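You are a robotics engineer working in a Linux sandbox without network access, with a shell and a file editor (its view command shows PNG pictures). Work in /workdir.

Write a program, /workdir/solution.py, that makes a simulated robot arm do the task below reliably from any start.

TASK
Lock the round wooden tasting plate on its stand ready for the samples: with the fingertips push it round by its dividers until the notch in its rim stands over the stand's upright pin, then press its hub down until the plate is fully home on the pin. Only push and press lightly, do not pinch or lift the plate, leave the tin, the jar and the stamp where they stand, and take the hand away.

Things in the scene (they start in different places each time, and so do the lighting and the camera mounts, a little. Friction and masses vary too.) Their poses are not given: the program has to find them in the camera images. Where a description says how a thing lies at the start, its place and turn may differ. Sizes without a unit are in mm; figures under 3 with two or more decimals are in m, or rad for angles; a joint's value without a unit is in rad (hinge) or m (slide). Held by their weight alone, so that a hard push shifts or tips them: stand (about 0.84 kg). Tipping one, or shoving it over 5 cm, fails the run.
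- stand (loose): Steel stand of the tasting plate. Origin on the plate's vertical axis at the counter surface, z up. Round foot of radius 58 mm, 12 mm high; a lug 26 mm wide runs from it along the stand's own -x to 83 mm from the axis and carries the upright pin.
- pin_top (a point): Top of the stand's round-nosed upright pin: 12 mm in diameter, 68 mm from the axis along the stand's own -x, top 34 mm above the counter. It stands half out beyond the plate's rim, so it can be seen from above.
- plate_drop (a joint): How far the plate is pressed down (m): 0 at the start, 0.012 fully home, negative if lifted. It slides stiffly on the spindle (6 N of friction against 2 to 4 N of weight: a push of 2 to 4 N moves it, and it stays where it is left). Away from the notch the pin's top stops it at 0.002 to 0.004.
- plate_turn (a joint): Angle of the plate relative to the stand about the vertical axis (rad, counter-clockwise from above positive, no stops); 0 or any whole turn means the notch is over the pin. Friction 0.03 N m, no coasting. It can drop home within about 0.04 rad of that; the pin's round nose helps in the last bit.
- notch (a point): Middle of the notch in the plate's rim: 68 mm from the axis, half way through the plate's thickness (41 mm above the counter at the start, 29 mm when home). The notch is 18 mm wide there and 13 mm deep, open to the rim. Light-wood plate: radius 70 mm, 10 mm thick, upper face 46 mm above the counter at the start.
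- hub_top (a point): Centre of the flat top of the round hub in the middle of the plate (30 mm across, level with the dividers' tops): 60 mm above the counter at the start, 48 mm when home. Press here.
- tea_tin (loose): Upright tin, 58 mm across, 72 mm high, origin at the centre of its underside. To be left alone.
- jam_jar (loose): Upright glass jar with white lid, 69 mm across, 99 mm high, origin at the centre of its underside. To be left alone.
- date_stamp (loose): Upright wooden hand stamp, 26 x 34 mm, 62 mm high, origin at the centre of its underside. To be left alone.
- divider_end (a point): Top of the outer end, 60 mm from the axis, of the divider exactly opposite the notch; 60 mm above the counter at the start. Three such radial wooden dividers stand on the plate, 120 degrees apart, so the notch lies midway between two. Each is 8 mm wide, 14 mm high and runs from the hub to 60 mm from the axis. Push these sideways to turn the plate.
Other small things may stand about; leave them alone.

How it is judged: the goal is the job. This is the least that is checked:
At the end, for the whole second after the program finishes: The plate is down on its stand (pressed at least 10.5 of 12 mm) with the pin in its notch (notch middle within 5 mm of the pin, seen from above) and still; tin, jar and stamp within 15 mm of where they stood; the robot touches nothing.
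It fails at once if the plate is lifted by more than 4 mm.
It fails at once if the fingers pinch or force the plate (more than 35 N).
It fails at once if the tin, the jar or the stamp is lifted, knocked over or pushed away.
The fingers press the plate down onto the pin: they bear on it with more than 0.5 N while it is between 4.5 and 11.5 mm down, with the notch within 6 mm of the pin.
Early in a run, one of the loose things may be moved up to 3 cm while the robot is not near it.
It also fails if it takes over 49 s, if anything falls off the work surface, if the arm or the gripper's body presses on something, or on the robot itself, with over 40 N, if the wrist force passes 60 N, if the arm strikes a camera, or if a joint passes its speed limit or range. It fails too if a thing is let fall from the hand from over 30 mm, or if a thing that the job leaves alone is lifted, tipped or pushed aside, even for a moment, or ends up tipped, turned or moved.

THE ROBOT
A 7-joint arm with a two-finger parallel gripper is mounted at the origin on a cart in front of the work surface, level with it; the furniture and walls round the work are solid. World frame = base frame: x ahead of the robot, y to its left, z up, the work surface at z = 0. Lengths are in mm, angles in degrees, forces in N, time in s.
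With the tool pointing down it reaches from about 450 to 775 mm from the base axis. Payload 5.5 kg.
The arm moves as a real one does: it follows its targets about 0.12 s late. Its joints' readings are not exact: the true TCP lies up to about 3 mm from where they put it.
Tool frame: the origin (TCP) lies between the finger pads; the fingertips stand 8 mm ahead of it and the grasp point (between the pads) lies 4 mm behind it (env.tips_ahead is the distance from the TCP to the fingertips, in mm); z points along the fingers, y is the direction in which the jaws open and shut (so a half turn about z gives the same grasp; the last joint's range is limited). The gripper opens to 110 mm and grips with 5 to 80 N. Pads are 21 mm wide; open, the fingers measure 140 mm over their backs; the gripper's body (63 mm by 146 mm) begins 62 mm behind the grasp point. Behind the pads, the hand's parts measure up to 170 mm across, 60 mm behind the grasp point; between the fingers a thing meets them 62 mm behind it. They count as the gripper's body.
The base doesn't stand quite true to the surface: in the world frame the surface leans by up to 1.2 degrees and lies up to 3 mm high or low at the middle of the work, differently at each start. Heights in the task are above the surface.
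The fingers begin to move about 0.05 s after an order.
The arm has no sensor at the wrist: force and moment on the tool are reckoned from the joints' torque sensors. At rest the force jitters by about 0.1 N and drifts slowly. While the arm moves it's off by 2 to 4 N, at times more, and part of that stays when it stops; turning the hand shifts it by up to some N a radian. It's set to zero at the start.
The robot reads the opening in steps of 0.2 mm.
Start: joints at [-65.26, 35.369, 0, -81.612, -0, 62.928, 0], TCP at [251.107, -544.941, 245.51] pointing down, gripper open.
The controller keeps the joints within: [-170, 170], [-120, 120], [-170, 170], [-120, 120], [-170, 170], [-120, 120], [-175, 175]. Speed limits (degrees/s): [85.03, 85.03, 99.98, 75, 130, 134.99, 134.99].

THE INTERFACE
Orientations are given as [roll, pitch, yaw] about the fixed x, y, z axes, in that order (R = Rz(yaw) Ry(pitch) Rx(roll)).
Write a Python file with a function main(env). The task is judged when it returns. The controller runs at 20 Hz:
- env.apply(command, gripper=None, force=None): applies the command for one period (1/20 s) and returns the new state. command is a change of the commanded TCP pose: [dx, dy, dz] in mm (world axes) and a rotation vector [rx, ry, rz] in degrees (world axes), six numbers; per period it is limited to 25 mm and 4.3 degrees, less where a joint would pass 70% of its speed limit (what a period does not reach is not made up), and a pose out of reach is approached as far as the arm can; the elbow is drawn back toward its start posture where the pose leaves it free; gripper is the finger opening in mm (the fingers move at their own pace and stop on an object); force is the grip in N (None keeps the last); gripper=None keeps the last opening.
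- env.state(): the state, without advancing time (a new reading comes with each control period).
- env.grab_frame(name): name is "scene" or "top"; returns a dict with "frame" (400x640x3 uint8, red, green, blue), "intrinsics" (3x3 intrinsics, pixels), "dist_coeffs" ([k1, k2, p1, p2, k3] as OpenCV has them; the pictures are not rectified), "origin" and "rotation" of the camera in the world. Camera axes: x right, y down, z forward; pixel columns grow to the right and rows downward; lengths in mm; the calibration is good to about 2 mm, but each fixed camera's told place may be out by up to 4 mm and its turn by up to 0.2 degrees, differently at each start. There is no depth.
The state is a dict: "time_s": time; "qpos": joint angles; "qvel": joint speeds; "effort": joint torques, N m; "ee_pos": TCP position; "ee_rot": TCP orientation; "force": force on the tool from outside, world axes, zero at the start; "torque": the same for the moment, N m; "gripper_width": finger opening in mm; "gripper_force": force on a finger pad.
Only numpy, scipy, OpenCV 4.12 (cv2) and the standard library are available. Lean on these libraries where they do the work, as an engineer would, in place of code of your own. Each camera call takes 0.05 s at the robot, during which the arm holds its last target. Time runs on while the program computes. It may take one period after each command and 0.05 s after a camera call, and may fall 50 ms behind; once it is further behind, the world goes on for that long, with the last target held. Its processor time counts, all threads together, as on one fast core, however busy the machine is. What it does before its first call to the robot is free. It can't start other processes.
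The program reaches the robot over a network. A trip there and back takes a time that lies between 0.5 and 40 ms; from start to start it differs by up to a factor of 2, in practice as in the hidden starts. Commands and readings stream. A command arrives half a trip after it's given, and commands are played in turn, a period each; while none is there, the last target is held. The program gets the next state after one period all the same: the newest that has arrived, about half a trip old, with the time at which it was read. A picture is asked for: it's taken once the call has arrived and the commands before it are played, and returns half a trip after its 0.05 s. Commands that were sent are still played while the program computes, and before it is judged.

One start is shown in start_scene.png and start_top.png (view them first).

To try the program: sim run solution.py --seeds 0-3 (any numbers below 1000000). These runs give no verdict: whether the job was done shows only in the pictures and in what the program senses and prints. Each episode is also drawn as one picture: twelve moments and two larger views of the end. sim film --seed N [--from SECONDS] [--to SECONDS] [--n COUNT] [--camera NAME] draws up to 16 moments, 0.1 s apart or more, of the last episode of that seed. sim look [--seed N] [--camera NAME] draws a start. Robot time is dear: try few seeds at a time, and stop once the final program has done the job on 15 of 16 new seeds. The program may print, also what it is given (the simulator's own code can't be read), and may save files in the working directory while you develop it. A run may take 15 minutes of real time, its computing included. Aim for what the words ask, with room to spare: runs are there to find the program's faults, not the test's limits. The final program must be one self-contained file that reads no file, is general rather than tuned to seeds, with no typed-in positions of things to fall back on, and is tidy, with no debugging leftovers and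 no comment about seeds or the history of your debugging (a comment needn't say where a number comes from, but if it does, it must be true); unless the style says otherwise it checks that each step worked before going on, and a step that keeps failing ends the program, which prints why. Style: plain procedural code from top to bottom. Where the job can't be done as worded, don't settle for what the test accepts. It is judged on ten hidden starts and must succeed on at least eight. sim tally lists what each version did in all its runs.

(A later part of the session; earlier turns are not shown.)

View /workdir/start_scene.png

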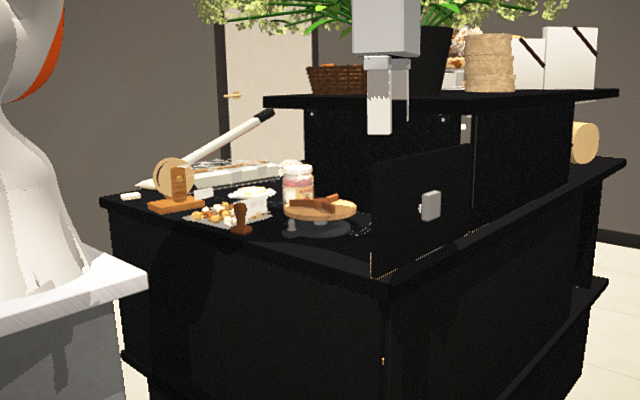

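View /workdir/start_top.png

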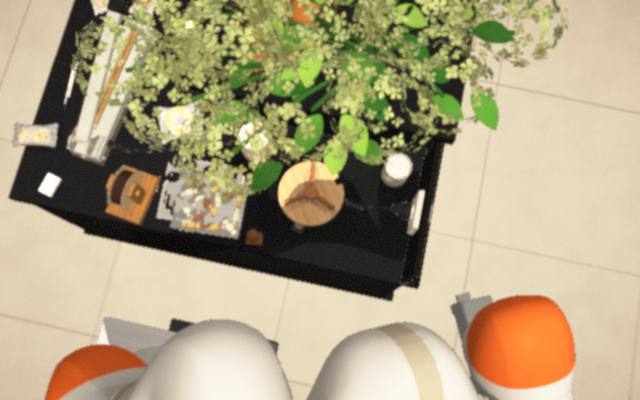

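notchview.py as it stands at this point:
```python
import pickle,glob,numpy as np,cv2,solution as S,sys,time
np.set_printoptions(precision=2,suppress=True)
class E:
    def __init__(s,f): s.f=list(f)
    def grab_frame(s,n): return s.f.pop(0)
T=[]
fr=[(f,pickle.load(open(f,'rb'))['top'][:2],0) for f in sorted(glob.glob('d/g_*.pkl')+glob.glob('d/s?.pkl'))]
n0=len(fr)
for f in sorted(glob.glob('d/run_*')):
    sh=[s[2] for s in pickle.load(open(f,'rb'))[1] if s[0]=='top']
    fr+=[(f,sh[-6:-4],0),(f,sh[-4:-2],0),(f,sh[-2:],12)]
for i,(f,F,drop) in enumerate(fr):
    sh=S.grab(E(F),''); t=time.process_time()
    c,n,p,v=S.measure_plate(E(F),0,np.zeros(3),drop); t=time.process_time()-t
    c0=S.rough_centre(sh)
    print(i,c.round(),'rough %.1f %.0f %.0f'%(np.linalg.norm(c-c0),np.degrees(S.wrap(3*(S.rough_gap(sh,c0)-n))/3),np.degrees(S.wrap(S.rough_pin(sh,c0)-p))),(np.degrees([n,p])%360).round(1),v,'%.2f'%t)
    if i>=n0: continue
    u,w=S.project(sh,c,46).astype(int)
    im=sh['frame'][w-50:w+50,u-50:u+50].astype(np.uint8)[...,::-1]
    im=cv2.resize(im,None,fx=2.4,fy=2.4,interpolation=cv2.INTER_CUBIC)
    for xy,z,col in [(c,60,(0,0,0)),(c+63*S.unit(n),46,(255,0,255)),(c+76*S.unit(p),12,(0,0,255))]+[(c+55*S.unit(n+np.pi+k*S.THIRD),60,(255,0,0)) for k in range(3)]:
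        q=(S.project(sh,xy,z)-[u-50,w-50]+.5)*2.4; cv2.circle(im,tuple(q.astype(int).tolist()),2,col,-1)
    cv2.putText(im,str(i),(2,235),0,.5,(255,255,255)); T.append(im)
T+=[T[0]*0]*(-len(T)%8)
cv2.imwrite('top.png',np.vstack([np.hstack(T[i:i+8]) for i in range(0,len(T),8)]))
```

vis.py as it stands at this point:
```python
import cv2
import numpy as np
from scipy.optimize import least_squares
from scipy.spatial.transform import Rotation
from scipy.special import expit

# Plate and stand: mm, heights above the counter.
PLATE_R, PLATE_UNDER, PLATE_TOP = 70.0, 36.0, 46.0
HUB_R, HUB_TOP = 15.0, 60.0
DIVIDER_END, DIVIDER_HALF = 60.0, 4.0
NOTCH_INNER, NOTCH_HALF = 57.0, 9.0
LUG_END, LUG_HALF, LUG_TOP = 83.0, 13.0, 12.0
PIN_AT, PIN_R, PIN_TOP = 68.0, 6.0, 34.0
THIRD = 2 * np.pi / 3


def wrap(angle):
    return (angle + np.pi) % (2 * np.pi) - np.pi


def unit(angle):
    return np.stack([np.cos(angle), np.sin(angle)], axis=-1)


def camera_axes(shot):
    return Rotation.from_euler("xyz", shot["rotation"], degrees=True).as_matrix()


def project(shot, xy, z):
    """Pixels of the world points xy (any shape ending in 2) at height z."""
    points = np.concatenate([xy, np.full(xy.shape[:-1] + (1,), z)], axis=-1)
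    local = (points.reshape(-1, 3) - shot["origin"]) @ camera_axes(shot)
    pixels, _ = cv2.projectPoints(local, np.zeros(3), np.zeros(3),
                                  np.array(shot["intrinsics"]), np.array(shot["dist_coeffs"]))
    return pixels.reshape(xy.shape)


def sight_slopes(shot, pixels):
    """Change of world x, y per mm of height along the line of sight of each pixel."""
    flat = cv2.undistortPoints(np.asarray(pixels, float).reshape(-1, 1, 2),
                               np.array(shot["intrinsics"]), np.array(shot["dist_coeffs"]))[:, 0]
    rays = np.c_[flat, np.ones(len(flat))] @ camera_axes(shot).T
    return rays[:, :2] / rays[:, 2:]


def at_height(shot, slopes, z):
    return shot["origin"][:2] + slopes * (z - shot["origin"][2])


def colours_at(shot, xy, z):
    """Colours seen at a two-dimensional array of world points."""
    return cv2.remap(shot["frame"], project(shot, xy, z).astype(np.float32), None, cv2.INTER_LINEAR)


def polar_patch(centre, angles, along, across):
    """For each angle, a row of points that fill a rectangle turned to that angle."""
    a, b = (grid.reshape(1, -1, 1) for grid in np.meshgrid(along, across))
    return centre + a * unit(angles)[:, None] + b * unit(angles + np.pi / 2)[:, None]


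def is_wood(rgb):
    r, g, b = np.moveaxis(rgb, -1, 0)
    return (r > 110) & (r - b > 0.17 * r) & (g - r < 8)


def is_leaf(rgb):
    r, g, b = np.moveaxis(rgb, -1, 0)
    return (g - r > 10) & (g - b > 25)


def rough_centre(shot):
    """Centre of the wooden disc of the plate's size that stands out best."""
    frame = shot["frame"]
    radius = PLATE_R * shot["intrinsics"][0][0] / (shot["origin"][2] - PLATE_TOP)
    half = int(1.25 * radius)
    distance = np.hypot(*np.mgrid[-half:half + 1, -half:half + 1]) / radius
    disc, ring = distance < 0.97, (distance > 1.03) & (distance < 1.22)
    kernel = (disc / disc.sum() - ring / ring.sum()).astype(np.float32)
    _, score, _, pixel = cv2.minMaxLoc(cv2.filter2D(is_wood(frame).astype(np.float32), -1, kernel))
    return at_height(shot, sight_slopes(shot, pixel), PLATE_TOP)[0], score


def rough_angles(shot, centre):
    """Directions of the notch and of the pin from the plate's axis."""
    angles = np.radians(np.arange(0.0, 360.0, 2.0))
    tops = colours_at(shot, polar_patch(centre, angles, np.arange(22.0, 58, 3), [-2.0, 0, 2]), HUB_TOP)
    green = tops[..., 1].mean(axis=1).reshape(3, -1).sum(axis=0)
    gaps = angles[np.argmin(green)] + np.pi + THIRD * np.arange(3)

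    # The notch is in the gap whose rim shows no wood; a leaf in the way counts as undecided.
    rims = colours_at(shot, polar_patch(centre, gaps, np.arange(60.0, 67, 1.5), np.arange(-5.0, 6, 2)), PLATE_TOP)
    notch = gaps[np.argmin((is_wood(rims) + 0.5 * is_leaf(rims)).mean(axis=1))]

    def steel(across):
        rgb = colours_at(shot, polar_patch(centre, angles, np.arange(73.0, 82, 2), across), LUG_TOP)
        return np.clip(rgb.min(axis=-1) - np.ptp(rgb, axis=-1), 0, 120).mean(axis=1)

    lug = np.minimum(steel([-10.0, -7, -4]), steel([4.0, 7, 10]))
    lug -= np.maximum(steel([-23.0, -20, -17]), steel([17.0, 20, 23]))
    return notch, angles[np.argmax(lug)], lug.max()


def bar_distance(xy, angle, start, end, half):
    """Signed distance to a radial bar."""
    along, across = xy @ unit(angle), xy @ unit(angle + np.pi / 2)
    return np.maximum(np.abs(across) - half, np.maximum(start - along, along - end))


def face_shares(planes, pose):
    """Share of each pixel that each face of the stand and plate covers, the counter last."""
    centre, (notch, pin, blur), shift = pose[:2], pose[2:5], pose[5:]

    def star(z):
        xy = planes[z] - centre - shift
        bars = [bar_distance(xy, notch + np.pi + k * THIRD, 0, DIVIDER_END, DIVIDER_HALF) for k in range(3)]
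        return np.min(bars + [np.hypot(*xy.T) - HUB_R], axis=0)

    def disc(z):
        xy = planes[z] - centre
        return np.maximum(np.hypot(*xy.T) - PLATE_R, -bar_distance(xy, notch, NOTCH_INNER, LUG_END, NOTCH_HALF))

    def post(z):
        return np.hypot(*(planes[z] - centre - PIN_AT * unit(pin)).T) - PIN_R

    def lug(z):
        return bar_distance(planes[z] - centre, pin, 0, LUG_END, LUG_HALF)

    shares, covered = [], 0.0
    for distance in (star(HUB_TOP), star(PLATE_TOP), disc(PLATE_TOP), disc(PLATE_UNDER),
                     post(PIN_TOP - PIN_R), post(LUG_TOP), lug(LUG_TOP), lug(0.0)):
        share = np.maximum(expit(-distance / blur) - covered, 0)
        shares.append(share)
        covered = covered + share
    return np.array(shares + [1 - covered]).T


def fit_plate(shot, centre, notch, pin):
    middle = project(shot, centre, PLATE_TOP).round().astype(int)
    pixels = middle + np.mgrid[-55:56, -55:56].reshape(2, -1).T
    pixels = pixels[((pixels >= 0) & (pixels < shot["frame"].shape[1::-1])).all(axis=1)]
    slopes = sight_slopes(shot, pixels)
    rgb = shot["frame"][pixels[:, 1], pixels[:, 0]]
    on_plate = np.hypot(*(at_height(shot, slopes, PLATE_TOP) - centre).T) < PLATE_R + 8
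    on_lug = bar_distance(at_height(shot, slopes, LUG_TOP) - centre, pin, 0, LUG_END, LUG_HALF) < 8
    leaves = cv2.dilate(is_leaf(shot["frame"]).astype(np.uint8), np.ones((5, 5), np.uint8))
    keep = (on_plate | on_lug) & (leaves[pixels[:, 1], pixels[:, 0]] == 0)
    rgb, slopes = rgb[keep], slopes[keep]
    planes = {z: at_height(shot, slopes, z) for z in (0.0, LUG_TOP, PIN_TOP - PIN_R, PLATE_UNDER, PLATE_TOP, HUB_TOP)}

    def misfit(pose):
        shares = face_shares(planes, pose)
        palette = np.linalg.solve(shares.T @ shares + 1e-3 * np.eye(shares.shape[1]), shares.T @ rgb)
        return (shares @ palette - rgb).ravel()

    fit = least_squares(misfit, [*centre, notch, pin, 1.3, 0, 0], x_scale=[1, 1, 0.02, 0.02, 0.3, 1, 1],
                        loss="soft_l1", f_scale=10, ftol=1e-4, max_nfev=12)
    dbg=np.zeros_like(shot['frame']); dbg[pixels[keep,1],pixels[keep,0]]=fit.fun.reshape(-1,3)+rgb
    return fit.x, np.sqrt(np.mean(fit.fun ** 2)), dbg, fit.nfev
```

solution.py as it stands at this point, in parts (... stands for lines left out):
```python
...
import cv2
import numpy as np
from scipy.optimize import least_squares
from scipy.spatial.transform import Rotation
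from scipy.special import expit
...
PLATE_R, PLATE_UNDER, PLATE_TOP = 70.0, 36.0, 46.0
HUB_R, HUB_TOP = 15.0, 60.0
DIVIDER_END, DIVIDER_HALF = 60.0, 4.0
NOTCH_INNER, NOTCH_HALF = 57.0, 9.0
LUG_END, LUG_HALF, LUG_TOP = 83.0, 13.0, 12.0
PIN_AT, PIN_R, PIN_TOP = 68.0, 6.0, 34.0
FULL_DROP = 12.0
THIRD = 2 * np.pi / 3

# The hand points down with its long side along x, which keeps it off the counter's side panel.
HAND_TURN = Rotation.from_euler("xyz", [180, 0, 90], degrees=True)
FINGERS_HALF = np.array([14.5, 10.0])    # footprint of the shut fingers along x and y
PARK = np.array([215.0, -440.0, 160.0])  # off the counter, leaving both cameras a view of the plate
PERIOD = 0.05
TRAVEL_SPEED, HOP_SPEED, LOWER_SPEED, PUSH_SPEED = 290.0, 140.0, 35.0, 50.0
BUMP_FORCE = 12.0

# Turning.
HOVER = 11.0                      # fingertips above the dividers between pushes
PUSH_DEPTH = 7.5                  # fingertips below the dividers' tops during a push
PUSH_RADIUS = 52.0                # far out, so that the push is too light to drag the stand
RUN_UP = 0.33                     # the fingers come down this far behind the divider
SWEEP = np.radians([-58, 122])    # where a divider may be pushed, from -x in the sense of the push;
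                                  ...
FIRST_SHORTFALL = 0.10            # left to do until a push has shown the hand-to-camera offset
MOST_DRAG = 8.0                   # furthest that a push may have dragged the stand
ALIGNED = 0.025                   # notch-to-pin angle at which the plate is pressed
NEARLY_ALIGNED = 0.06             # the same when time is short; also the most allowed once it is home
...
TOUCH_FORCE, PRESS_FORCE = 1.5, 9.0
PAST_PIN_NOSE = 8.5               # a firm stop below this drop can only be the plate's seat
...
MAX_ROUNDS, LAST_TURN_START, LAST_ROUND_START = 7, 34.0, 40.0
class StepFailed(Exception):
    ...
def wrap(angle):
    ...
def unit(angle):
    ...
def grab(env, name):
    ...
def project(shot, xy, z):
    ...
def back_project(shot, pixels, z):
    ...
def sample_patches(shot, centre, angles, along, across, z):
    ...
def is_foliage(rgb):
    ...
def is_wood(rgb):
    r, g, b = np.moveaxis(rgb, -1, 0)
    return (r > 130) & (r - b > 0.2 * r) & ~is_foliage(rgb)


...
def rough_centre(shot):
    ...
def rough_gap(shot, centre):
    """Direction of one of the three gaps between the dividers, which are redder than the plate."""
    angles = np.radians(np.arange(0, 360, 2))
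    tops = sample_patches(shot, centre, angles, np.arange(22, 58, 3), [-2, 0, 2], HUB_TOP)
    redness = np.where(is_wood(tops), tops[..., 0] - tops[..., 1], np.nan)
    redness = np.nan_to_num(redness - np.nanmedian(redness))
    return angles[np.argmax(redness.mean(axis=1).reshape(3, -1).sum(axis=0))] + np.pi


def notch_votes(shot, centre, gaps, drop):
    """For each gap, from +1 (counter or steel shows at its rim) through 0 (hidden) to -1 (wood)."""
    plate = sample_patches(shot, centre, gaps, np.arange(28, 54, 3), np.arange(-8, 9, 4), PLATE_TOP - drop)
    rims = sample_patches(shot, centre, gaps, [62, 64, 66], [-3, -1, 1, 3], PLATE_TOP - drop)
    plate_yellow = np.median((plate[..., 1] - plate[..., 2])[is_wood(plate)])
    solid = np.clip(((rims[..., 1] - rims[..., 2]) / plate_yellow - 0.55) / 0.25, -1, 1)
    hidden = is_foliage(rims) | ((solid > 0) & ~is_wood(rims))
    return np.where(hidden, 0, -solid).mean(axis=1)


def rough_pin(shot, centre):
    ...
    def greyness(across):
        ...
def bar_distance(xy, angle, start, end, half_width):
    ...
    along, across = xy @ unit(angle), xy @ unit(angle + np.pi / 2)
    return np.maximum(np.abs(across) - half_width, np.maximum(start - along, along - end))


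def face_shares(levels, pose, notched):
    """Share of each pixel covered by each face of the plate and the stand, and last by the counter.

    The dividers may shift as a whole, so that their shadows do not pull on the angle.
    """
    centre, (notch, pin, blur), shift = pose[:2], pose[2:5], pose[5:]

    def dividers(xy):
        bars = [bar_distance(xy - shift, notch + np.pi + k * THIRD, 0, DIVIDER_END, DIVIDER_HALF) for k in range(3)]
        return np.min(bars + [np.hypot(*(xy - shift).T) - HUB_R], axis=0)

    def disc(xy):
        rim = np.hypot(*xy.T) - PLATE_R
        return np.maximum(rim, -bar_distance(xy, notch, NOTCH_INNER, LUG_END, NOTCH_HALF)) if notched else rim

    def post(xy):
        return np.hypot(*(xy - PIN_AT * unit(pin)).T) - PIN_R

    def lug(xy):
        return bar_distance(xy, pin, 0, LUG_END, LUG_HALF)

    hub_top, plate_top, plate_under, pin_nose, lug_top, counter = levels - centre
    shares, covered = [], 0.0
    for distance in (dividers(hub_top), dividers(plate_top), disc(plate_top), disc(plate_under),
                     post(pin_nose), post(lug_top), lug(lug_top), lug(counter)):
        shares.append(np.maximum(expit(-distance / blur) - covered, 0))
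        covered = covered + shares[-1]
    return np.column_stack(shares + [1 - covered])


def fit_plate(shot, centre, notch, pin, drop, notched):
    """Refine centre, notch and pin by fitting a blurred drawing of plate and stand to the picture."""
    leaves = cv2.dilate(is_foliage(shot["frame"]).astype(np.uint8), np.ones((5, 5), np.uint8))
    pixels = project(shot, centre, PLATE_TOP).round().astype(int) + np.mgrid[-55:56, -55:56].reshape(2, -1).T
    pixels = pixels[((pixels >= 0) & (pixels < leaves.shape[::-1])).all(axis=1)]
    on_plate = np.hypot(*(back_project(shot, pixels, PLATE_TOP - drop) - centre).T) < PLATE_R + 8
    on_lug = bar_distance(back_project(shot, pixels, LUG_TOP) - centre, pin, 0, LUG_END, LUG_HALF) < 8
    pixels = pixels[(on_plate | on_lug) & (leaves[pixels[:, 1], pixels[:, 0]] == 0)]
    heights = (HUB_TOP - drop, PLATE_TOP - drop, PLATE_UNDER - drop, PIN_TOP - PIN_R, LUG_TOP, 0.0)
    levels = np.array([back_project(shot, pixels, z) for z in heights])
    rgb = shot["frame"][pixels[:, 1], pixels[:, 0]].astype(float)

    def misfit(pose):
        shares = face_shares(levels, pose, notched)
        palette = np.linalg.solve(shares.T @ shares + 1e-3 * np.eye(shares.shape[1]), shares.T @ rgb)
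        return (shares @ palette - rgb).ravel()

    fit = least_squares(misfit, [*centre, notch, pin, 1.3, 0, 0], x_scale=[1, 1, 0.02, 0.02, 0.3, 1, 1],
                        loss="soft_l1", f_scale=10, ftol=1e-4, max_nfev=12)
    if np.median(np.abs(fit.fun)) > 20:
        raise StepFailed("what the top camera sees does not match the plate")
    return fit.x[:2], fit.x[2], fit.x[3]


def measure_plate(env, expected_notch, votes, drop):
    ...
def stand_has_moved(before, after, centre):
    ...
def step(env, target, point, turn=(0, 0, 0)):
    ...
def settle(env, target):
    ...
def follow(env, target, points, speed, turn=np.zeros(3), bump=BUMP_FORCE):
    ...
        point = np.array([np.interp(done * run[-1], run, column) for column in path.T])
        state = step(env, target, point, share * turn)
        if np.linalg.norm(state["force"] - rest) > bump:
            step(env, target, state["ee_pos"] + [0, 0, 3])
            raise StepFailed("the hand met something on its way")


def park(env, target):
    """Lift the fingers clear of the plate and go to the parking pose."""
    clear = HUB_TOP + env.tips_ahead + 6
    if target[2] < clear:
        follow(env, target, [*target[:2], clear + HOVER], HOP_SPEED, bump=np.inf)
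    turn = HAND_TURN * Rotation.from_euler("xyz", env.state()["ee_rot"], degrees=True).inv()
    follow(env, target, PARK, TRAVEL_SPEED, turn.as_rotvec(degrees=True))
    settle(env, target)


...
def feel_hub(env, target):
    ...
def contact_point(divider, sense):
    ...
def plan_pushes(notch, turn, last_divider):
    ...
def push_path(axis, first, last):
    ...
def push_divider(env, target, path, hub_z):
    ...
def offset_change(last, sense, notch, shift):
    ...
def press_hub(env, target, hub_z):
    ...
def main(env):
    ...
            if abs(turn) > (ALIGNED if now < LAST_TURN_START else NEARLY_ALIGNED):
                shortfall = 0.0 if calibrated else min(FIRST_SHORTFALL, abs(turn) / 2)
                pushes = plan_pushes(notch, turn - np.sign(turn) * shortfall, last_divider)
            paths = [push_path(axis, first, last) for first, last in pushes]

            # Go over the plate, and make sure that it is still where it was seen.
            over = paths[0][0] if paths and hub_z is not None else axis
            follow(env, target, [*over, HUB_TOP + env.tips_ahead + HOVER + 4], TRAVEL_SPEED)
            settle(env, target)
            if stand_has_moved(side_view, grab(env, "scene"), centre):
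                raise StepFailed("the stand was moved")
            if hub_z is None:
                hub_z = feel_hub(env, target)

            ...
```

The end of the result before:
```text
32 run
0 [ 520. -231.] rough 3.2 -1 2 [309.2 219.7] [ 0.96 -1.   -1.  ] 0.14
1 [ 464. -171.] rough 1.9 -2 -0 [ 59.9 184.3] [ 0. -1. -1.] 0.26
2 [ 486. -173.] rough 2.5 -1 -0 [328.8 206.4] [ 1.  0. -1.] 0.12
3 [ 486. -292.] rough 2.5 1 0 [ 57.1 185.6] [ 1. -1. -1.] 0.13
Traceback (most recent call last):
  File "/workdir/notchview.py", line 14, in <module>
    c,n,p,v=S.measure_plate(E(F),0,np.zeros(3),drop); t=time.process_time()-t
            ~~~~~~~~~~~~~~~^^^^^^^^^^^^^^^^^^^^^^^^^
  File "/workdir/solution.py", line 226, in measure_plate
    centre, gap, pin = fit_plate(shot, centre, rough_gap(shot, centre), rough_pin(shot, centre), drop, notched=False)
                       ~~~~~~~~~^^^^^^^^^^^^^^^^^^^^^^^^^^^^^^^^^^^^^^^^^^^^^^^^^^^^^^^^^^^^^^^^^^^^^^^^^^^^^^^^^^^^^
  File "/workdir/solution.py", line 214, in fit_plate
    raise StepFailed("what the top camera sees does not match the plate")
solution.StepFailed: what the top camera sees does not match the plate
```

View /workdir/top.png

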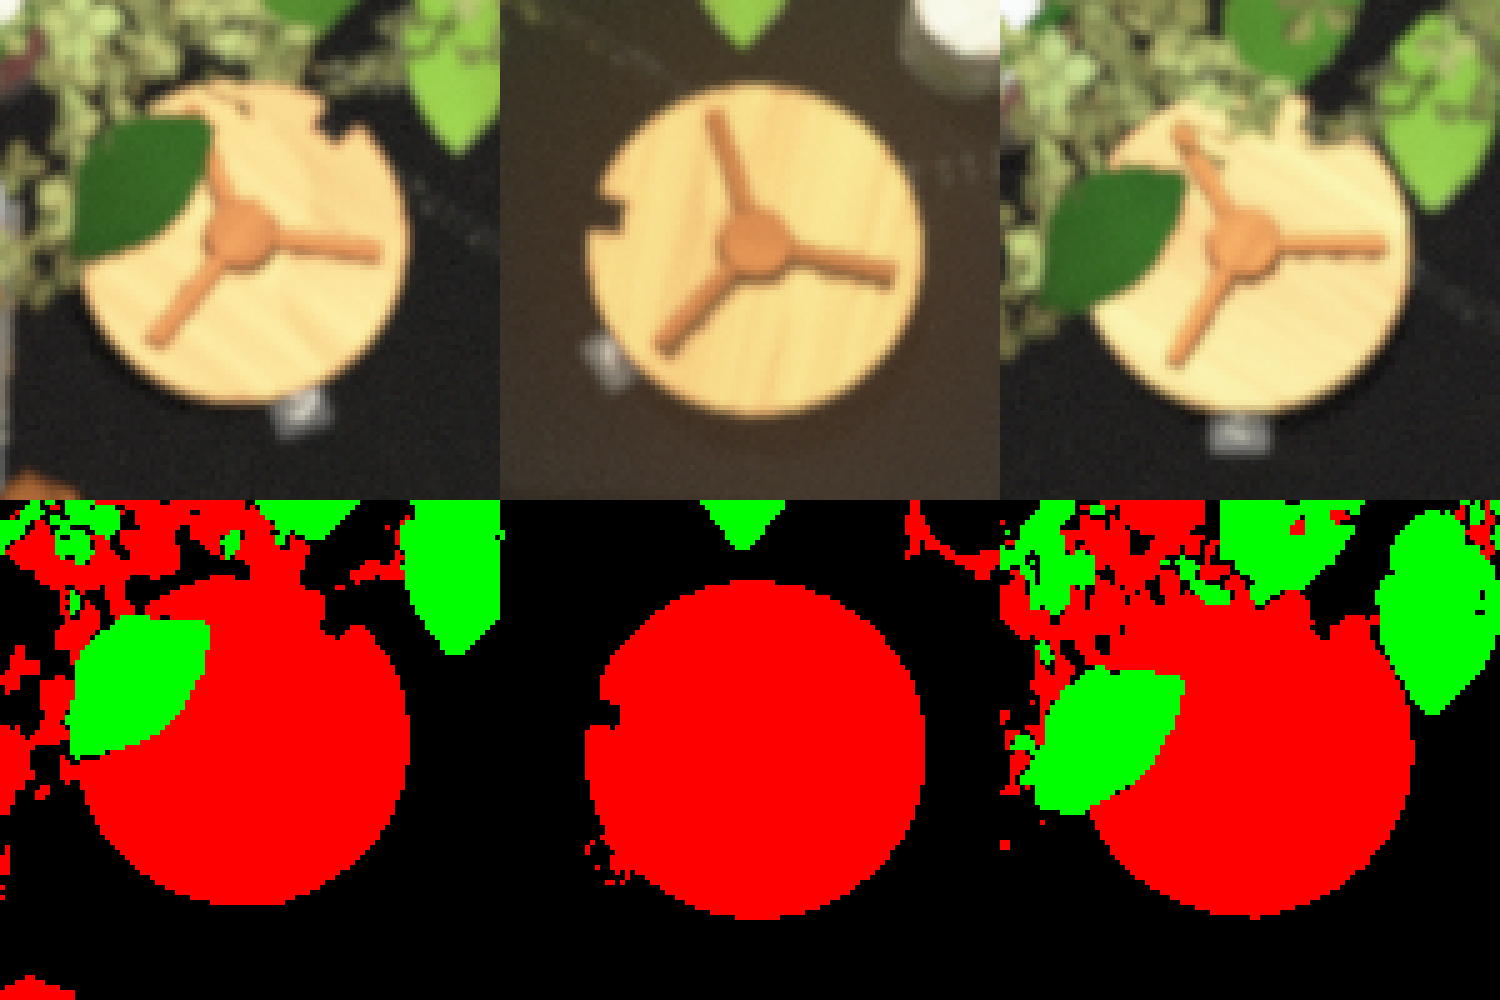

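```bash
cd /workdir; python3 - <<'E'
s=open('notchview.py').read()
s=s.replace("    c,n,p,v=S.measure_plate(E(F),0,np.zeros(3),drop); t=time.process_time()-t\n    c0=S.rough_centre(sh)\n","""    try: c,n,p,v=S.measure_plate(E(F),0,np.zeros(3),drop); c0=S.rough_centre(sh)
    except S.StepFailed as e:
        print(i,f,'FAIL',e); c=c0=np.array([470.,-240]);n=p=0;v=0
        try: c=c0=S.rough_centre(sh)
        except S.StepFailed: pass
        cv2.imwrite('fail%d.png'%i,np.vstack([sh['frame'][...,::-1],np.dstack([S.is_wood(sh['frame'])*0,S.is_foliage(sh['frame']),S.is_wood(sh['frame'])])*255]).astype(np.uint8))
        T.append(T[0]*0); continue
    t=time.process_time()-t
""")
open('notchview.py','w').write(s)
E
OMP_NUM_THREADS=1 python3 notchview.py
```

View /workdir/top.png

```text
0 [ 520. -231.] rough 3.2 -1 2 [309.2 219.7] [ 0.96 -1.   -1.  ] 0.15
1 [ 464. -171.] rough 1.9 -2 -0 [ 59.9 184.3] [ 0. -1. -1.] 0.26
2 [ 486. -173.] rough 2.5 -1 -0 [328.8 206.4] [ 1.  0. -1.] 0.14
3 [ 486. -292.] rough 2.5 1 0 [ 57.1 185.6] [ 1. -1. -1.] 0.15
4 d/g_18147.pkl FAIL what the top camera sees does not match the plate
5 [ 494. -245.] rough 3.1 0 -1 [ 89.5 161.1] [ 1.   -1.   -0.75] 0.20
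6 [ 451. -290.] rough 2.7 -1 0 [305.4 147.7] [ 1. -1. -1.] 0.32
7 [ 459. -203.] rough 2.8 0 -2 [213.9 171.8] [ 1. -1. -1.] 0.21
8 [ 511. -203.] rough 3.2 0 0 [ 27.9 215.6] [ 0. -1. -1.] 0.14
9 [ 477. -296.] rough 3.1 -1 -1 [  4.6 164.6] [ 1. -1. -1.] 0.18
10 [ 473. -283.] rough 1.8 1 1 [227.1 183.3] [ 1. -1. -1.] 0.16
11 [ 493. -255.] rough 2.4 1 -1 [311.5 160.5] [ 1. -1. -1.] 0.15
12 [ 495. -208.] rough 2.7 -0 -0 [ 50.3 160.3] [ 0.99 -1.   -1.  ] 0.16
13 [ 471. -228.] rough 1.4 1 -1 [  9.1 146.5] [ 1. -1. -1.] 0.15
14 [ 426. -251.] rough 1.1 -0 3 [  6.1 214.8] [ 1. -1. -1.] 0.20
15 [ 479. -240.] rough 3.1 -1 -0 [265.2 180.3] [ 1. -1. -1.] 0.27
16 [ 452. -277.] rough 2.6 -0 -3 [ 80.3 128.5] [ 1. -1. -1.] 0.19
17 [ 457. -248.] rough 2.4 0 1 [339.9 207.3] [ 1. -1. -1.] 0.15
18 [ 466. -218.] rough 0.8 1 0 [269.  161.9] [ 1. -1. -1.] 0.18
19 [ 465. -242.] rough 3.1 1 -1 [ 67.  165.4] [ 1. -1. -1.] 0.17
20 [ 471. -298.] rough 0.8 -0 1 [ 92.1 173.3] [ 1. -1. -1.] 0.14
21 [ 443. -333.] rough 1.7 1 -1 [139.2 208.6] [ 1. -1. -1.] 0.15
22 [ 450. -263.] rough 0.9 0 -0 [111.8 206. ] [ 1. -1. -1.] 0.24
23 [ 465. -234.] rough 1.9 -1 0 [  2.9 169.6] [ 1. -1. -1.] 0.17
24 [ 466. -300.] rough 2.2 0 1 [341.5 210.8] [ 1. -1. -1.] 0.22
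25 [ 450. -312.] rough 1.7 1 1 [ 53.3 179.3] [ 1. -1. -1.] 0.14
26 [ 510. -180.] rough 1.3 -0 -1 [336.2 185.1] [ 0.15  0.   -1.  ] 0.14
27 [ 458. -312.] rough 3.4 -0 -1 [ 30.  163.2] [ 1. -1. -1.] 0.16
28 [ 500. -284.] rough 2.0 -0 1 [336.5 232.5] [ 0.96 -1.   -1.  ] 0.14
29 [ 497. -215.] rough 1.2 -0 0 [324.  199.8] [ 0.   -0.75 -1.  ] 0.13
30 [ 489. -196.] rough 2.7 0 -2 [335.9 206.3] [ 0.06  0.   -1.  ] 0.13
31 [ 450. -290.] rough 2.3 -0 -1 [ 18.3 192.7] [ 1. -1. -1.] 0.17
32 [ 478. -286.] rough 3.2 1 0 [123.4 183.9] [ 1. -1. -1.] 0.18
33 [ 503. -215.] rough 2.6 0 3 [313.6 177.5] [ 0. -1. -1.] 0.13
34 [ 516. -229.] rough 2.9 -0 -0 [ 40.3 190. ] [-0.02 -1.   -1.  ] 0.12
35 [ 503. -253.] rough 3.1 -1 -1 [ 53.1 145.2] [ 1. -1. -1.] 0.16
36 [ 458. -293.] rough 2.4 1 2 [335.3 207.8] [ 1. -1. -1.] 0.15
37 [ 449. -254.] rough 2.6 -1 -1 [ 18.9 169.5] [ 1. -1. -1.] 0.20
38 [ 430. -287.] rough 0.5 -0 0 [252.1 185.7] [ 1. -1. -1.] 0.20
39 [ 478. -255.] rough 2.4 -1 1 [  0.6 151.1] [ 0. -1. -1.] 0.17
40 [ 485. -277.] rough 2.5 -1 -2 [232.7 177.8] [ 1. -1. -1.] 0.14
41 [ 459. -210.] rough 1.7 1 -1 [135.3 179.4] [ 1. -1. -1.] 0.15
42 [ 468. -213.] rough 3.1 0 0 [273.6 149.7] [ 1. -1. -1.] 0.19
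43 [ 483. -213.] rough 2.2 0 1 [173.8 178.9] [ 1. -1. -1.] 0.15
44 [ 482. -213.] rough 2.2 -1 0 [178.7 179.6] [ 1. -1. -1.] 0.15
45 [ 482. -213.] rough 4.2 -1 0 [178.8 179.6] [ 1. -1. -1.] 0.16
46 [ 481. -302.] rough 0.7 -1 1 [210.6 207.3] [ 1. -1. -1.] 0.15
47 [ 481. -302.] rough 2.7 0 2 [207.6 207.6] [ 1. -1. -1.] 0.17
48 [ 481. -302.] rough 4.2 0 2 [207.5 207.5] [ 1. -1. -1.] 0.17
49 [ 495. -264.] rough 1.9 -1 -1 [141.1 151. ] [ 1. -1.  0.] 0.14
50 [ 495. -264.] rough 1.8 -0 -1 [150.2 151.1] [ 1. -1. -1.] 0.15
51 [ 495. -264.] rough 3.9 -0 -1 [150.2 151.1] [ 1. -1. -1.] 0.18
52 [ 459. -265.] rough 1.6 -1 -2 [184.8 178. ] [ 1. -1. -1.] 0.14
53 [ 459. -265.] rough 1.6 -0 -2 [178.2 178. ] [ 1. -1. -1.] 0.14
54 [ 459. -264.] rough 4.5 -0 -2 [178.3 178.1] [ 1. -1. -1.] 0.17
55 [ 505. -271.] rough 2.8 -1 -2 [138.8 145.5] [ 1. -1.  0.] 0.18
56 [ 505. -271.] rough 2.6 -0 -1 [146.1 145.4] [ 1.  -1.  -0.5] 0.16
57 [ 505. -271.] rough 4.9 -0 -2 [146.1 145.6] [ 1.   -1.   -0.75] 0.19
58 [ 451. -295.] rough 0.5 -0 0 [196.1 185.8] [ 1. -1. -1.] 0.19
59 [ 451. -295.] rough 0.7 -0 -1 [186.1 185.3] [ 1. -1. -1.] 0.21
60 [ 451. -295.] rough 2.8 -0 1 [186.  185.2] [ 1.   -0.52 -1.  ] 0.19
61 [ 463. -244.] rough 1.0 0 -0 [163.6 170. ] [ 1. -1. -1.] 0.20
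62 [ 463. -245.] rough 0.9 -0 0 [170.4 169.7] [ 1. -1. -1.] 0.18
63 [ 463. -244.] rough 3.4 -0 0 [170.2 169.9] [ 1. -1. -1.] 0.16
64 [ 468. -213.] rough 3.1 0 0 [273.6 149.7] [ 1. -1. -1.] 0.17
65 [ 454. -220.] rough 2.3 -0 -2 [154.1 150.3] [ 1. -1. -1.] 0.17
66 [ 454. -220.] rough 4.4 0 -2 [151.9 150.4] [ 1. -1. -1.] 0.19
```

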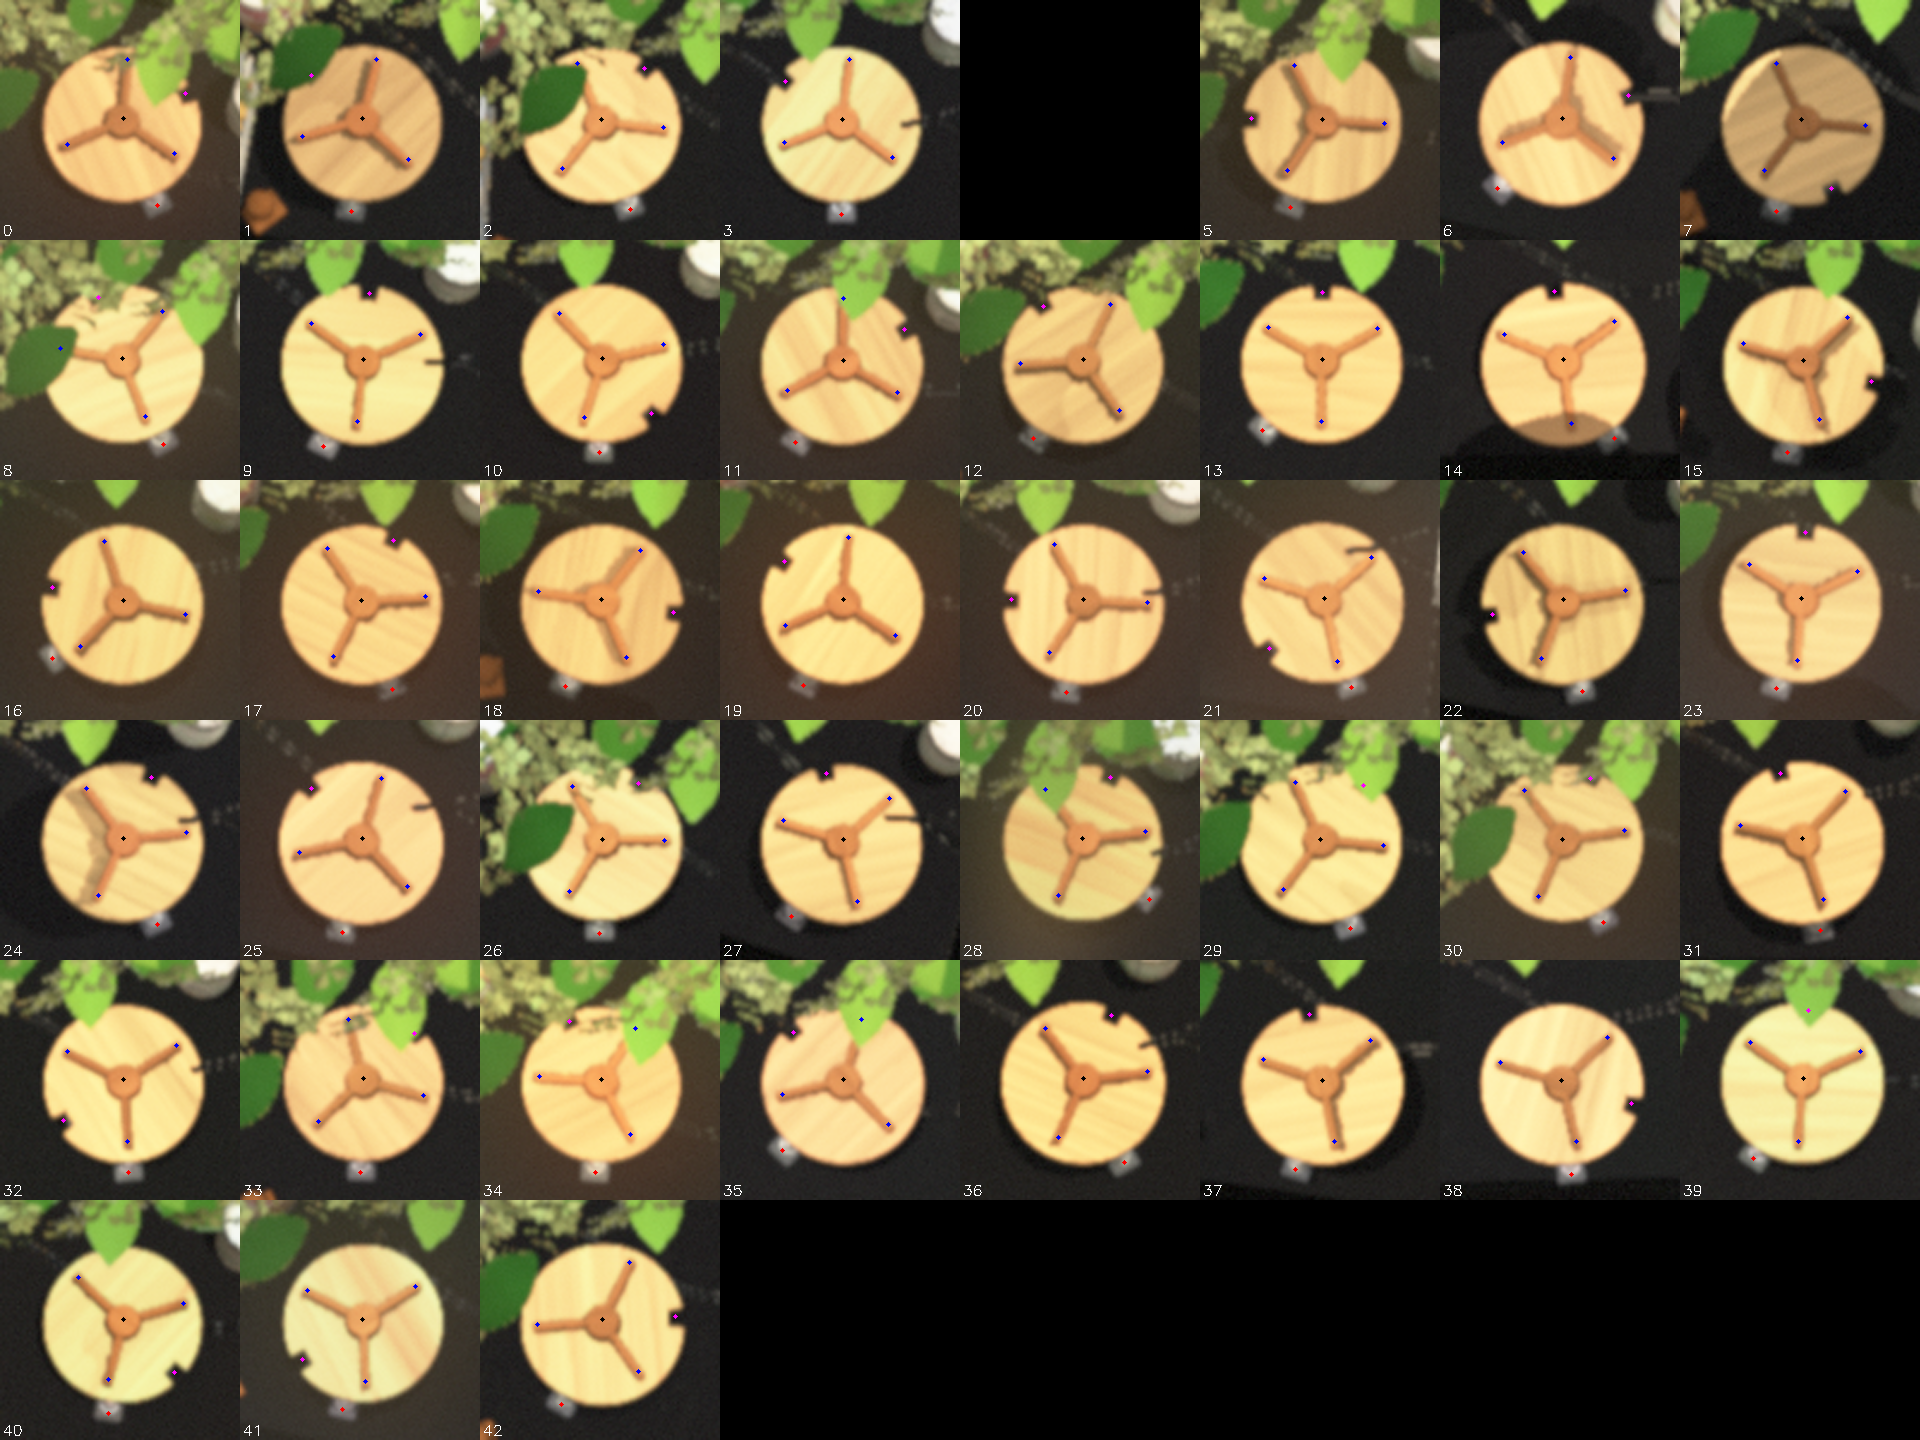

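View /workdir/fail4.png

```bash
cd /workdir; python3 -c "
import pickle,numpy as np,solution as S
class E:
    def __init__(s,f): s.f=list(f)
    def grab_frame(s,n): return s.f.pop(0)
sh=S.grab(E(pickle.load(open('d/g_18147.pkl','rb'))['top']),'')
c=S.rough_centre(sh);print(c,np.degrees([S.rough_gap(sh,c),S.rough_pin(sh,c)]))
ls=S.least_squares
def spy(*a,**k):
    r=ls(*a,**k);print(r.x,np.degrees(r.x[2:4]),np.median(abs(r.fun)));return r
S.least_squares=spy
try:S.fit_plate(sh,c,S.rough_gap(sh,c),S.rough_pin(sh,c),0,False)
except Exception as e:print(e)
"
```

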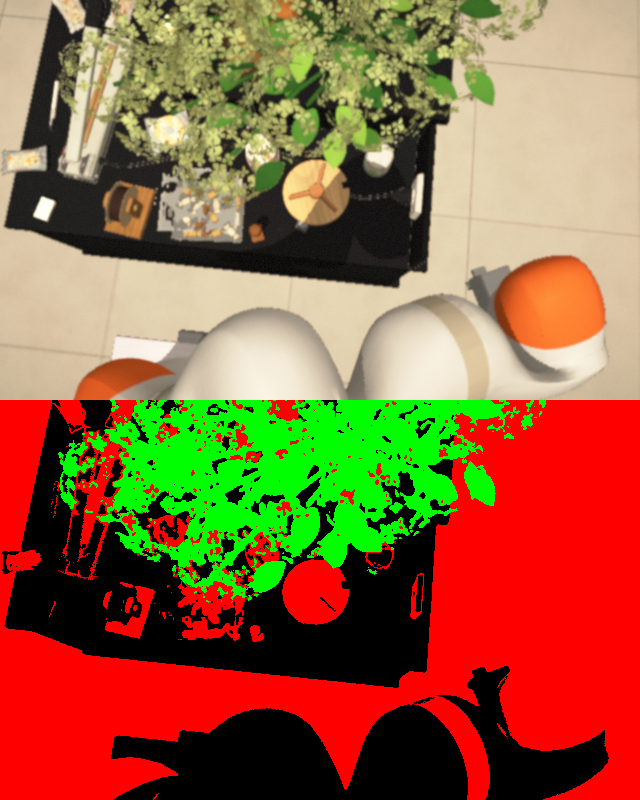

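```text
[ 486.15674621 -220.13819362] [290. 160.]
[ 488.19745652 -219.06825419    5.10665711    2.83059685    2.16305235
    1.99898904   -5.69668469] [292.58989963 162.18125328] 28.139762535179045
what the top camera sees does not match the plate
```

```bash
cd /workdir; cp solution.py old_sol.py; python3 - <<'E'
s=open('solution.py').read()
def rep(a,b):
    global s
    assert s.count(a)==1,a
    s=s.replace(a,b)
rep("""    return np.column_stack(shares + [1 - covered])
""","""    lug_face = shares.pop(-2)
    left = expit((lug_top @ unit(pin + np.pi / 2)) / 3)
    return np.column_stack(shares + [lug_face * left, lug_face * (1 - left), 1 - covered])


def shading(pixels, rgb, bare):
    \"\"\"Relative brightness of the bare plate around each pixel.\"\"\"
    columns, rows = (pixels - pixels.min(axis=0)).T
    maps = np.zeros((rows.max() + 1, columns.max() + 1, 2))
    maps[rows, columns] = np.c_[rgb.sum(axis=1) / np.median(rgb[bare].sum(axis=1)), np.ones(len(rgb))] * bare[:, None]
    total, weight = (cv2.GaussianBlur(maps, (0, 0), 2.5)[rows, columns] + 1e-6).T
    return total / weight
""")
rep("""    The dividers may shift as a whole, so that their shadows do not pull on the angle.
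""","""    The first four faces are the plate's, its top being the third. So that shadows do not pull on the
    angles, the dividers may shift as a whole and the two sides of the lug count as separate faces.
""")
rep("""    def misfit(pose):
        shares = face_shares(levels, pose, notched)
""","""    start = np.array([*centre, notch, pin, 1.3, 0, 0])
    light = shading(pixels, rgb, face_shares(levels, start, True)[:, 2] > 0.97)

    def misfit(pose):
        shares = face_shares(levels, pose, notched)
        shares[:, :4] *= light[:, None]
""")
rep("misfit, [*centre, notch, pin, 1.3, 0, 0], x_scale","misfit, start, x_scale")
rep("    rgb = shot[\"frame\"][pixels[:, 1], pixels[:, 0]].astype(float)\n\n","    rgb = shot[\"frame\"][pixels[:, 1], pixels[:, 0]].astype(float)\n")
rep("np.median(np.abs(fit.fun)) > 20","np.median(np.abs(fit.fun)) > 25")
rep("(r > 130) &","(r > 110) &")
# curved travel
rep("PERIOD = 0.05\n","BEND = np.array([335.0, -335.0, 150.0])  # ways to and from there curve towards this, round the panel\nPERIOD = 0.05\n")
rep("def park(env, target):",'''def curve(start, end):
    """The way between the parking pose and a point over the plate, in either direction."""
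    t = np.linspace(0, 1, 30)[1:, None]
    return (1 - t) ** 2 * start + 2 * t * (1 - t) * BEND + t ** 2 * np.asarray(end)


def park(env, target):''')
rep("""    turn = HAND_TURN * Rotation.from_euler("xyz", env.state()["ee_rot"], degrees=True).inv()
    follow(env, target, PARK, TRAVEL_SPEED, turn.as_rotvec(degrees=True))
""","""    turn = HAND_TURN * Rotation.from_euler("xyz", env.state()["ee_rot"], degrees=True).inv()
    way = curve(target, PARK) if target[0] > BEND[0] else PARK
    follow(env, target, way, TRAVEL_SPEED, turn.as_rotvec(degrees=True))
""")
rep("follow(env, target, [*over, HUB_TOP + env.tips_ahead + HOVER + 4], TRAVEL_SPEED)","follow(env, target, curve(target, [*over, HUB_TOP + env.tips_ahead + HOVER + 4]), TRAVEL_SPEED)")
open('solution.py','w').write(s)
E
cat > shadowtest.py <<'E'
import pickle,glob,numpy as np,cv2,solution as S,old_sol as O,time
np.set_printoptions(precision=2,suppress=True,linewidth=150)
class E:
    def __init__(s,f): s.f=list(f)
    def grab_frame(s,n): return s.f.pop(0)
fr=[pickle.load(open(f,'rb'))['top'][:2] for f in sorted(glob.glob('d/g_*.pkl')+glob.glob('d/s?.pkl'))]
for f in sorted(glob.glob('d/run_*')):
    sh=[s[2] for s in pickle.load(open(f,'rb'))[1] if s[0]=='top']; fr+=[sh[-6:-4],sh[-4:-2]]
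rng=np.random.default_rng(0)
def m(M,F):
    try:
        c,n,p,v=M.measure_plate(E(F),0,np.zeros(3),0); return np.r_[c,np.degrees([n,p])]
    except M.StepFailed as e: return np.full(4,np.nan)
w=lambda d:(d+180)%360-180
D=[];A={S:[],O:[]};t=0
for i,F in enumerate(fr):
    t0=time.process_time();b={S:m(S,F)};t=max(t,time.process_time()-t0);b[O]=m(O,F); D.append(w(b[S]-b[O]))
    if not abs(D[-1]).max()<.8: print(i,b[S],D[-1])
    sh=S.grab(E(F),'')
    for k in range(2):
        q=S.project(sh,b[S][:2]+(76*S.unit(np.radians(b[S][3]))+rng.normal(0,5,2) if k else rng.normal(0,25,2)),30)
        d=S.unit(rng.uniform(0,6.28)); yy,xx=np.mgrid[:400,:640]
        g=1-.33*S.expit(((xx-q[0])*d[0]+(yy-q[1])*d[1])/.7)
        G=[dict(f,frame=(f['frame']*g[...,None]).astype(np.uint8)) for f in F]
        for M in A: A[M].append(w(m(M,G)-b[M]))
        if not abs(A[S][-1][2:]).max()<2: print('  shadow',i,k,A[S][-1],A[O][-1])
print('new-old rms',np.sqrt(np.nanmean(np.square(D),0)),'cpu',t)
for M in A:
    a=np.array(A[M]);e=abs(w(a[:,3]-a[:,2]));print(M.__name__,'fail',np.isnan(e).sum(),'pct',np.nanpercentile(e,[50,90,97,100]),np.nanpercentile(abs(a),90,axis=0))
E
OMP_NUM_THREADS=1 python3 shadowtest.py
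```

```text
  shadow 0 1 [-0.39  0.53  0.02  2.27] [nan nan nan nan]
  shadow 2 1 [ 0.08 -0.29  0.02  4.2 ] [-0.28 -1.27  0.74  0.18]
4 [ 488.01 -220.84  290.09  162.14] [nan nan nan nan]
  shadow 7 1 [   0.04   -0.34 -160.35   -1.88] [  0.31  -0.72 120.26   0.21]
  shadow 10 0 [ 0.12  0.35  0.19 -2.19] [ 0.54  1.38 -0.29 -0.07]
  shadow 12 0 [ 0.2  -0.42 -0.08  3.64] [-0.6  -1.6   0.52 -0.71]
14 [ 425.77 -250.86    6.13  213.3 ] [-0.19 -0.06  0.01 -1.46]
15 [ 478.48 -240.17  265.57  181.23] [-0.02 -0.09  0.34  0.89]
  shadow 15 1 [-0.18  0.47 -0.   -2.84] [nan nan nan nan]
17 [ 456.86 -248.43  -20.08  208.15] [ 0.02 -0.03  0.02  0.83]
  shadow 17 0 [ 0.54 -0.02  0.09  3.43] [nan nan nan nan]
19 [ 465.14 -241.63   67.02  164.26] [-0.03 -0.01 -0.01 -1.18]
  shadow 20 1 [ 0.11  0.04  0.02 -4.43] [ 0.14  0.05  0.01 -0.88]
  shadow 22 0 [0.22 0.04 0.24 2.83] [0.63 0.03 1.74 0.22]
  shadow 22 1 [-0.21 -0.42 -0.38  2.1 ] [-0.24 -0.37 -0.13  0.5 ]
25 [ 450.01 -312.33   53.3   180.37] [ 0.05 -0.09  0.    1.11]
27 [ 457.56 -312.18   30.19  162.38] [ 0.03 -0.1   0.18 -0.83]
31 [ 449.54 -290.45   18.28  191.16] [-0.09 -0.02  0.   -1.57]
  shadow 34 1 [ 0.36 -0.35  0.1   2.13] [ 1.38 -0.98  0.45  1.19]
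41 [ 459.32 -210.53  135.37  178.47] [ 0.09 -0.1   0.02 -0.9 ]
  shadow 41 0 [ 0.68 -0.76 -0.04 -3.42] [ 0.84 -1.25  0.04 -1.06]
43 [ 482.74 -213.39  173.81  177.74] [ 0.18 -0.02  0.04 -1.14]
  shadow 47 0 [nan nan nan nan] [nan nan nan nan]
55 [ 463.28 -244.48  163.5   168.16] [ 0.03  0.01 -0.05 -1.89]
new-old rms [0.1  0.06 0.17 0.62] cpu 0.273039225
solution fail 1 pct [  0.47   2.07   3.56 158.47] [0.51 0.52 0.38 1.85]
old_sol fail 37 pct [  0.6    1.63   2.32 120.05] [0.99 1.43 0.96 1.17]
```

```bash
cd /workdir; python3 - <<'E'
s=open('solution.py').read()
def rep(a,b):
    global s
    assert s.count(a)==1,a
    s=s.replace(a,b)
rep("""    lug_face = shares.pop(-2)
    left = expit((lug_top @ unit(pin + np.pi / 2)) / 3)
    return np.column_stack(shares + [lug_face * left, lug_face * (1 - left), 1 - covered])
""","""    return np.column_stack(shares + [1 - covered])
""")
rep("""    The first four faces are the plate's, its top being the third. So that shadows do not pull on the
    angles, the dividers may shift as a whole and the two sides of the lug count as separate faces.
""","""    The first four faces are the plate's, its top being the third. The dividers may shift as a whole,
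    so that their shadows do not pull on the angle.
""")
open('solution.py','w').write(s)
E
sed -i 's/except M.StepFailed as e: return np.full(4,np.nan)/except M.StepFailed as e:\n        if M is S: print(e)\n        return np.full(4,np.nan)/' shadowtest.py; OMP_NUM_THREADS=1 python3 shadowtest.py; OMP_NUM_THREADS=1 python3 notchview.py | awk '{print}' | grep -v '\[ 1. -1. -1.\]'
```

```text
4 [ 488.   -220.84  290.09  161.42] [nan nan nan nan]
  shadow 7 1 [   0.01   -0.35 -160.46    0.09] [  0.36  -0.72 120.3    0.17]
  shadow 17 1 [-0.27  0.32  0.4  -3.09] [nan nan nan nan]
  shadow 21 1 [-0.32 -0.44 -0.05  2.65] [-0.53 -1.08 -0.46  2.04]
the plate is not to be seen
  shadow 47 0 [nan nan nan nan] [nan nan nan nan]
new-old rms [0.1  0.06 0.17 0.06] cpu 0.25961784
solution fail 1 pct [  0.44   1.31   2.02 160.56] [0.51 0.52 0.38 1.17]
old_sol fail 35 pct [  0.6    1.61   2.28 120.13] [0.96 1.44 0.98 1.16]
0 [ 520. -231.] rough 3.3 -1 2 [309.  219.8] [ 0.96 -1.   -1.  ] 0.18
1 [ 464. -171.] rough 2.0 -1 -0 [ 59.2 184.3] [ 0. -1. -1.] 0.29
2 [ 486. -173.] rough 3.4 -1 -2 [328.7 206.4] [ 1.  0. -1.] 0.15
4 [ 488. -221.] rough 2.0 -0 -1 [290.1 161.4] [ 1.   -1.   -0.58] 0.17
5 [ 495. -245.] rough 3.3 0 -1 [ 89.6 161.1] [ 1.   -1.   -0.75] 0.21
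8 [ 511. -203.] rough 3.4 0 0 [ 27.8 215.5] [ 0. -1. -1.] 0.15
26 [ 510. -180.] rough 1.3 -0 -1 [336.3 185.1] [ 0.15  0.   -1.  ] 0.14
28 [ 500. -284.] rough 2.1 -0 2 [336.3 232.5] [ 0.97 -1.   -1.  ] 0.16
29 [ 497. -215.] rough 3.6 -0 0 [324.1 199.7] [ 0.   -0.67 -1.  ] 0.17
30 [ 489. -196.] rough 2.9 0 -2 [335.6 206.2] [ 0.06  0.   -1.  ] 0.14
33 [ 503. -215.] rough 2.5 0 2 [313.5 177.5] [ 0. -1. -1.] 0.14
34 [ 516. -229.] rough 3.0 -0 -0 [ 40.4 190. ] [-0.09 -1.   -1.  ] 0.14
39 [ 478. -255.] rough 2.4 -1 1 [  0.6 151. ] [ 0. -1. -1.] 0.16
49 [ 495. -264.] rough 1.9 -1 -1 [141.1 151. ] [ 1. -1.  0.] 0.15
55 [ 505. -271.] rough 2.7 -1 -1 [138.9 145.5] [ 1. -1.  0.] 0.19
56 [ 505. -271.] rough 2.6 -0 -1 [146.1 145.4] [ 1.  -1.  -0.5] 0.16
57 [ 505. -271.] rough 5.0 -0 -4 [146.2 145.6] [ 1.   -1.   -0.75] 0.22
60 [ 451. -295.] rough 2.5 0 -1 [185.9 185.1] [ 1.   -0.53 -1.  ] 0.23
```

```bash
cd /workdir; python3 - <<'E'
s=open('solution.py').read()
def rep(a,b):
    global s
    assert s.count(a)==1,a
    s=s.replace(a,b)
rep("np.where(is_wood(tops), tops[..., 0] - tops[..., 1], np.nan)","np.where(is_foliage(tops), np.nan, 1 - tops[..., 1] / (tops[..., 0] + 1))")
rep("[is_wood(plate)]","[~is_foliage(plate)]")
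open('solution.py','w').write(s)
E
OMP_NUM_THREADS=1 python3 shadowtest.py; sim run solution.py --seeds 100,101,105
```

```text
4 [ 488.   -220.84  290.09  161.42] [nan nan nan nan]
  shadow 17 1 [-0.27  0.32  0.4  -3.09] [nan nan nan nan]
  shadow 21 1 [-0.33 -0.44 -0.05  2.65] [-0.53 -1.08 -0.46  2.04]
the plate is not to be seen
  shadow 47 0 [nan nan nan nan] [nan nan nan nan]
new-old rms [0.1  0.06 0.17 0.06] cpu 0.2688967229999999
solution fail 1 pct [0.44 1.3  1.94 3.49] [0.51 0.52 0.37 1.17]
old_sol fail 35 pct [  0.6    1.61   2.28 120.13] [0.96 1.44 0.98 1.16]
seed 100: ran (24.62 s, 0.55 s of it while the program computed)
  peaks (forces smoothed over 0.04 s; joint_speed as a share of its limit): {'wrist_N': 13.13, 'joint_speed': 0.64}
  printed:
    1.4 s: notch 48.2 degrees from the pin
    10.8 s: notch -1.5 degrees from the pin
    16.2 s: notch 0.7 degrees from the pin
    23.3 s: notch 0.7 degrees from the pin
    Done: the plate is home on the pin, pressed down 12.1 mm.
seed 101: ran (30.41 s, 0.47 s of it while the program computed)
  peaks (forces smoothed over 0.04 s; joint_speed as a share of its limit): {'wrist_N': 11.82, 'joint_speed': 0.64}
  printed:
    1.3 s: notch -122.3 degrees from the pin
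    15.6 s: notch -5.6 degrees from the pin
    21.5 s: notch -0.3 degrees from the pin
    29.1 s: notch -0.5 degrees from the pin
    Done: the plate is home on the pin, pressed down 12.5 mm.
seed 105: ran (28.67 s, 0.28 s of it while the program computed)
  peaks (forces smoothed over 0.04 s; joint_speed as a share of its limit): {'wrist_N': 16.56, 'joint_speed': 0.64}
  printed:
    1.3 s: notch -151.2 degrees from the pin
    3.2 s: the stand was moved
    5.4 s: notch -151.7 degrees from the pin
    19.7 s: notch 0.0 degrees from the pin
    27.4 s: notch -0.1 degrees from the pin
    Done: the plate is home on the pin, pressed down 12.1 mm.
seed 100 drawn, picture: /workdir/pics/film_65_100.png
seed 101 drawn, picture: /workdir/pics/film_65_101.png
seed 105 drawn, picture: /workdir/pics/film_65_105.png
3 run
```

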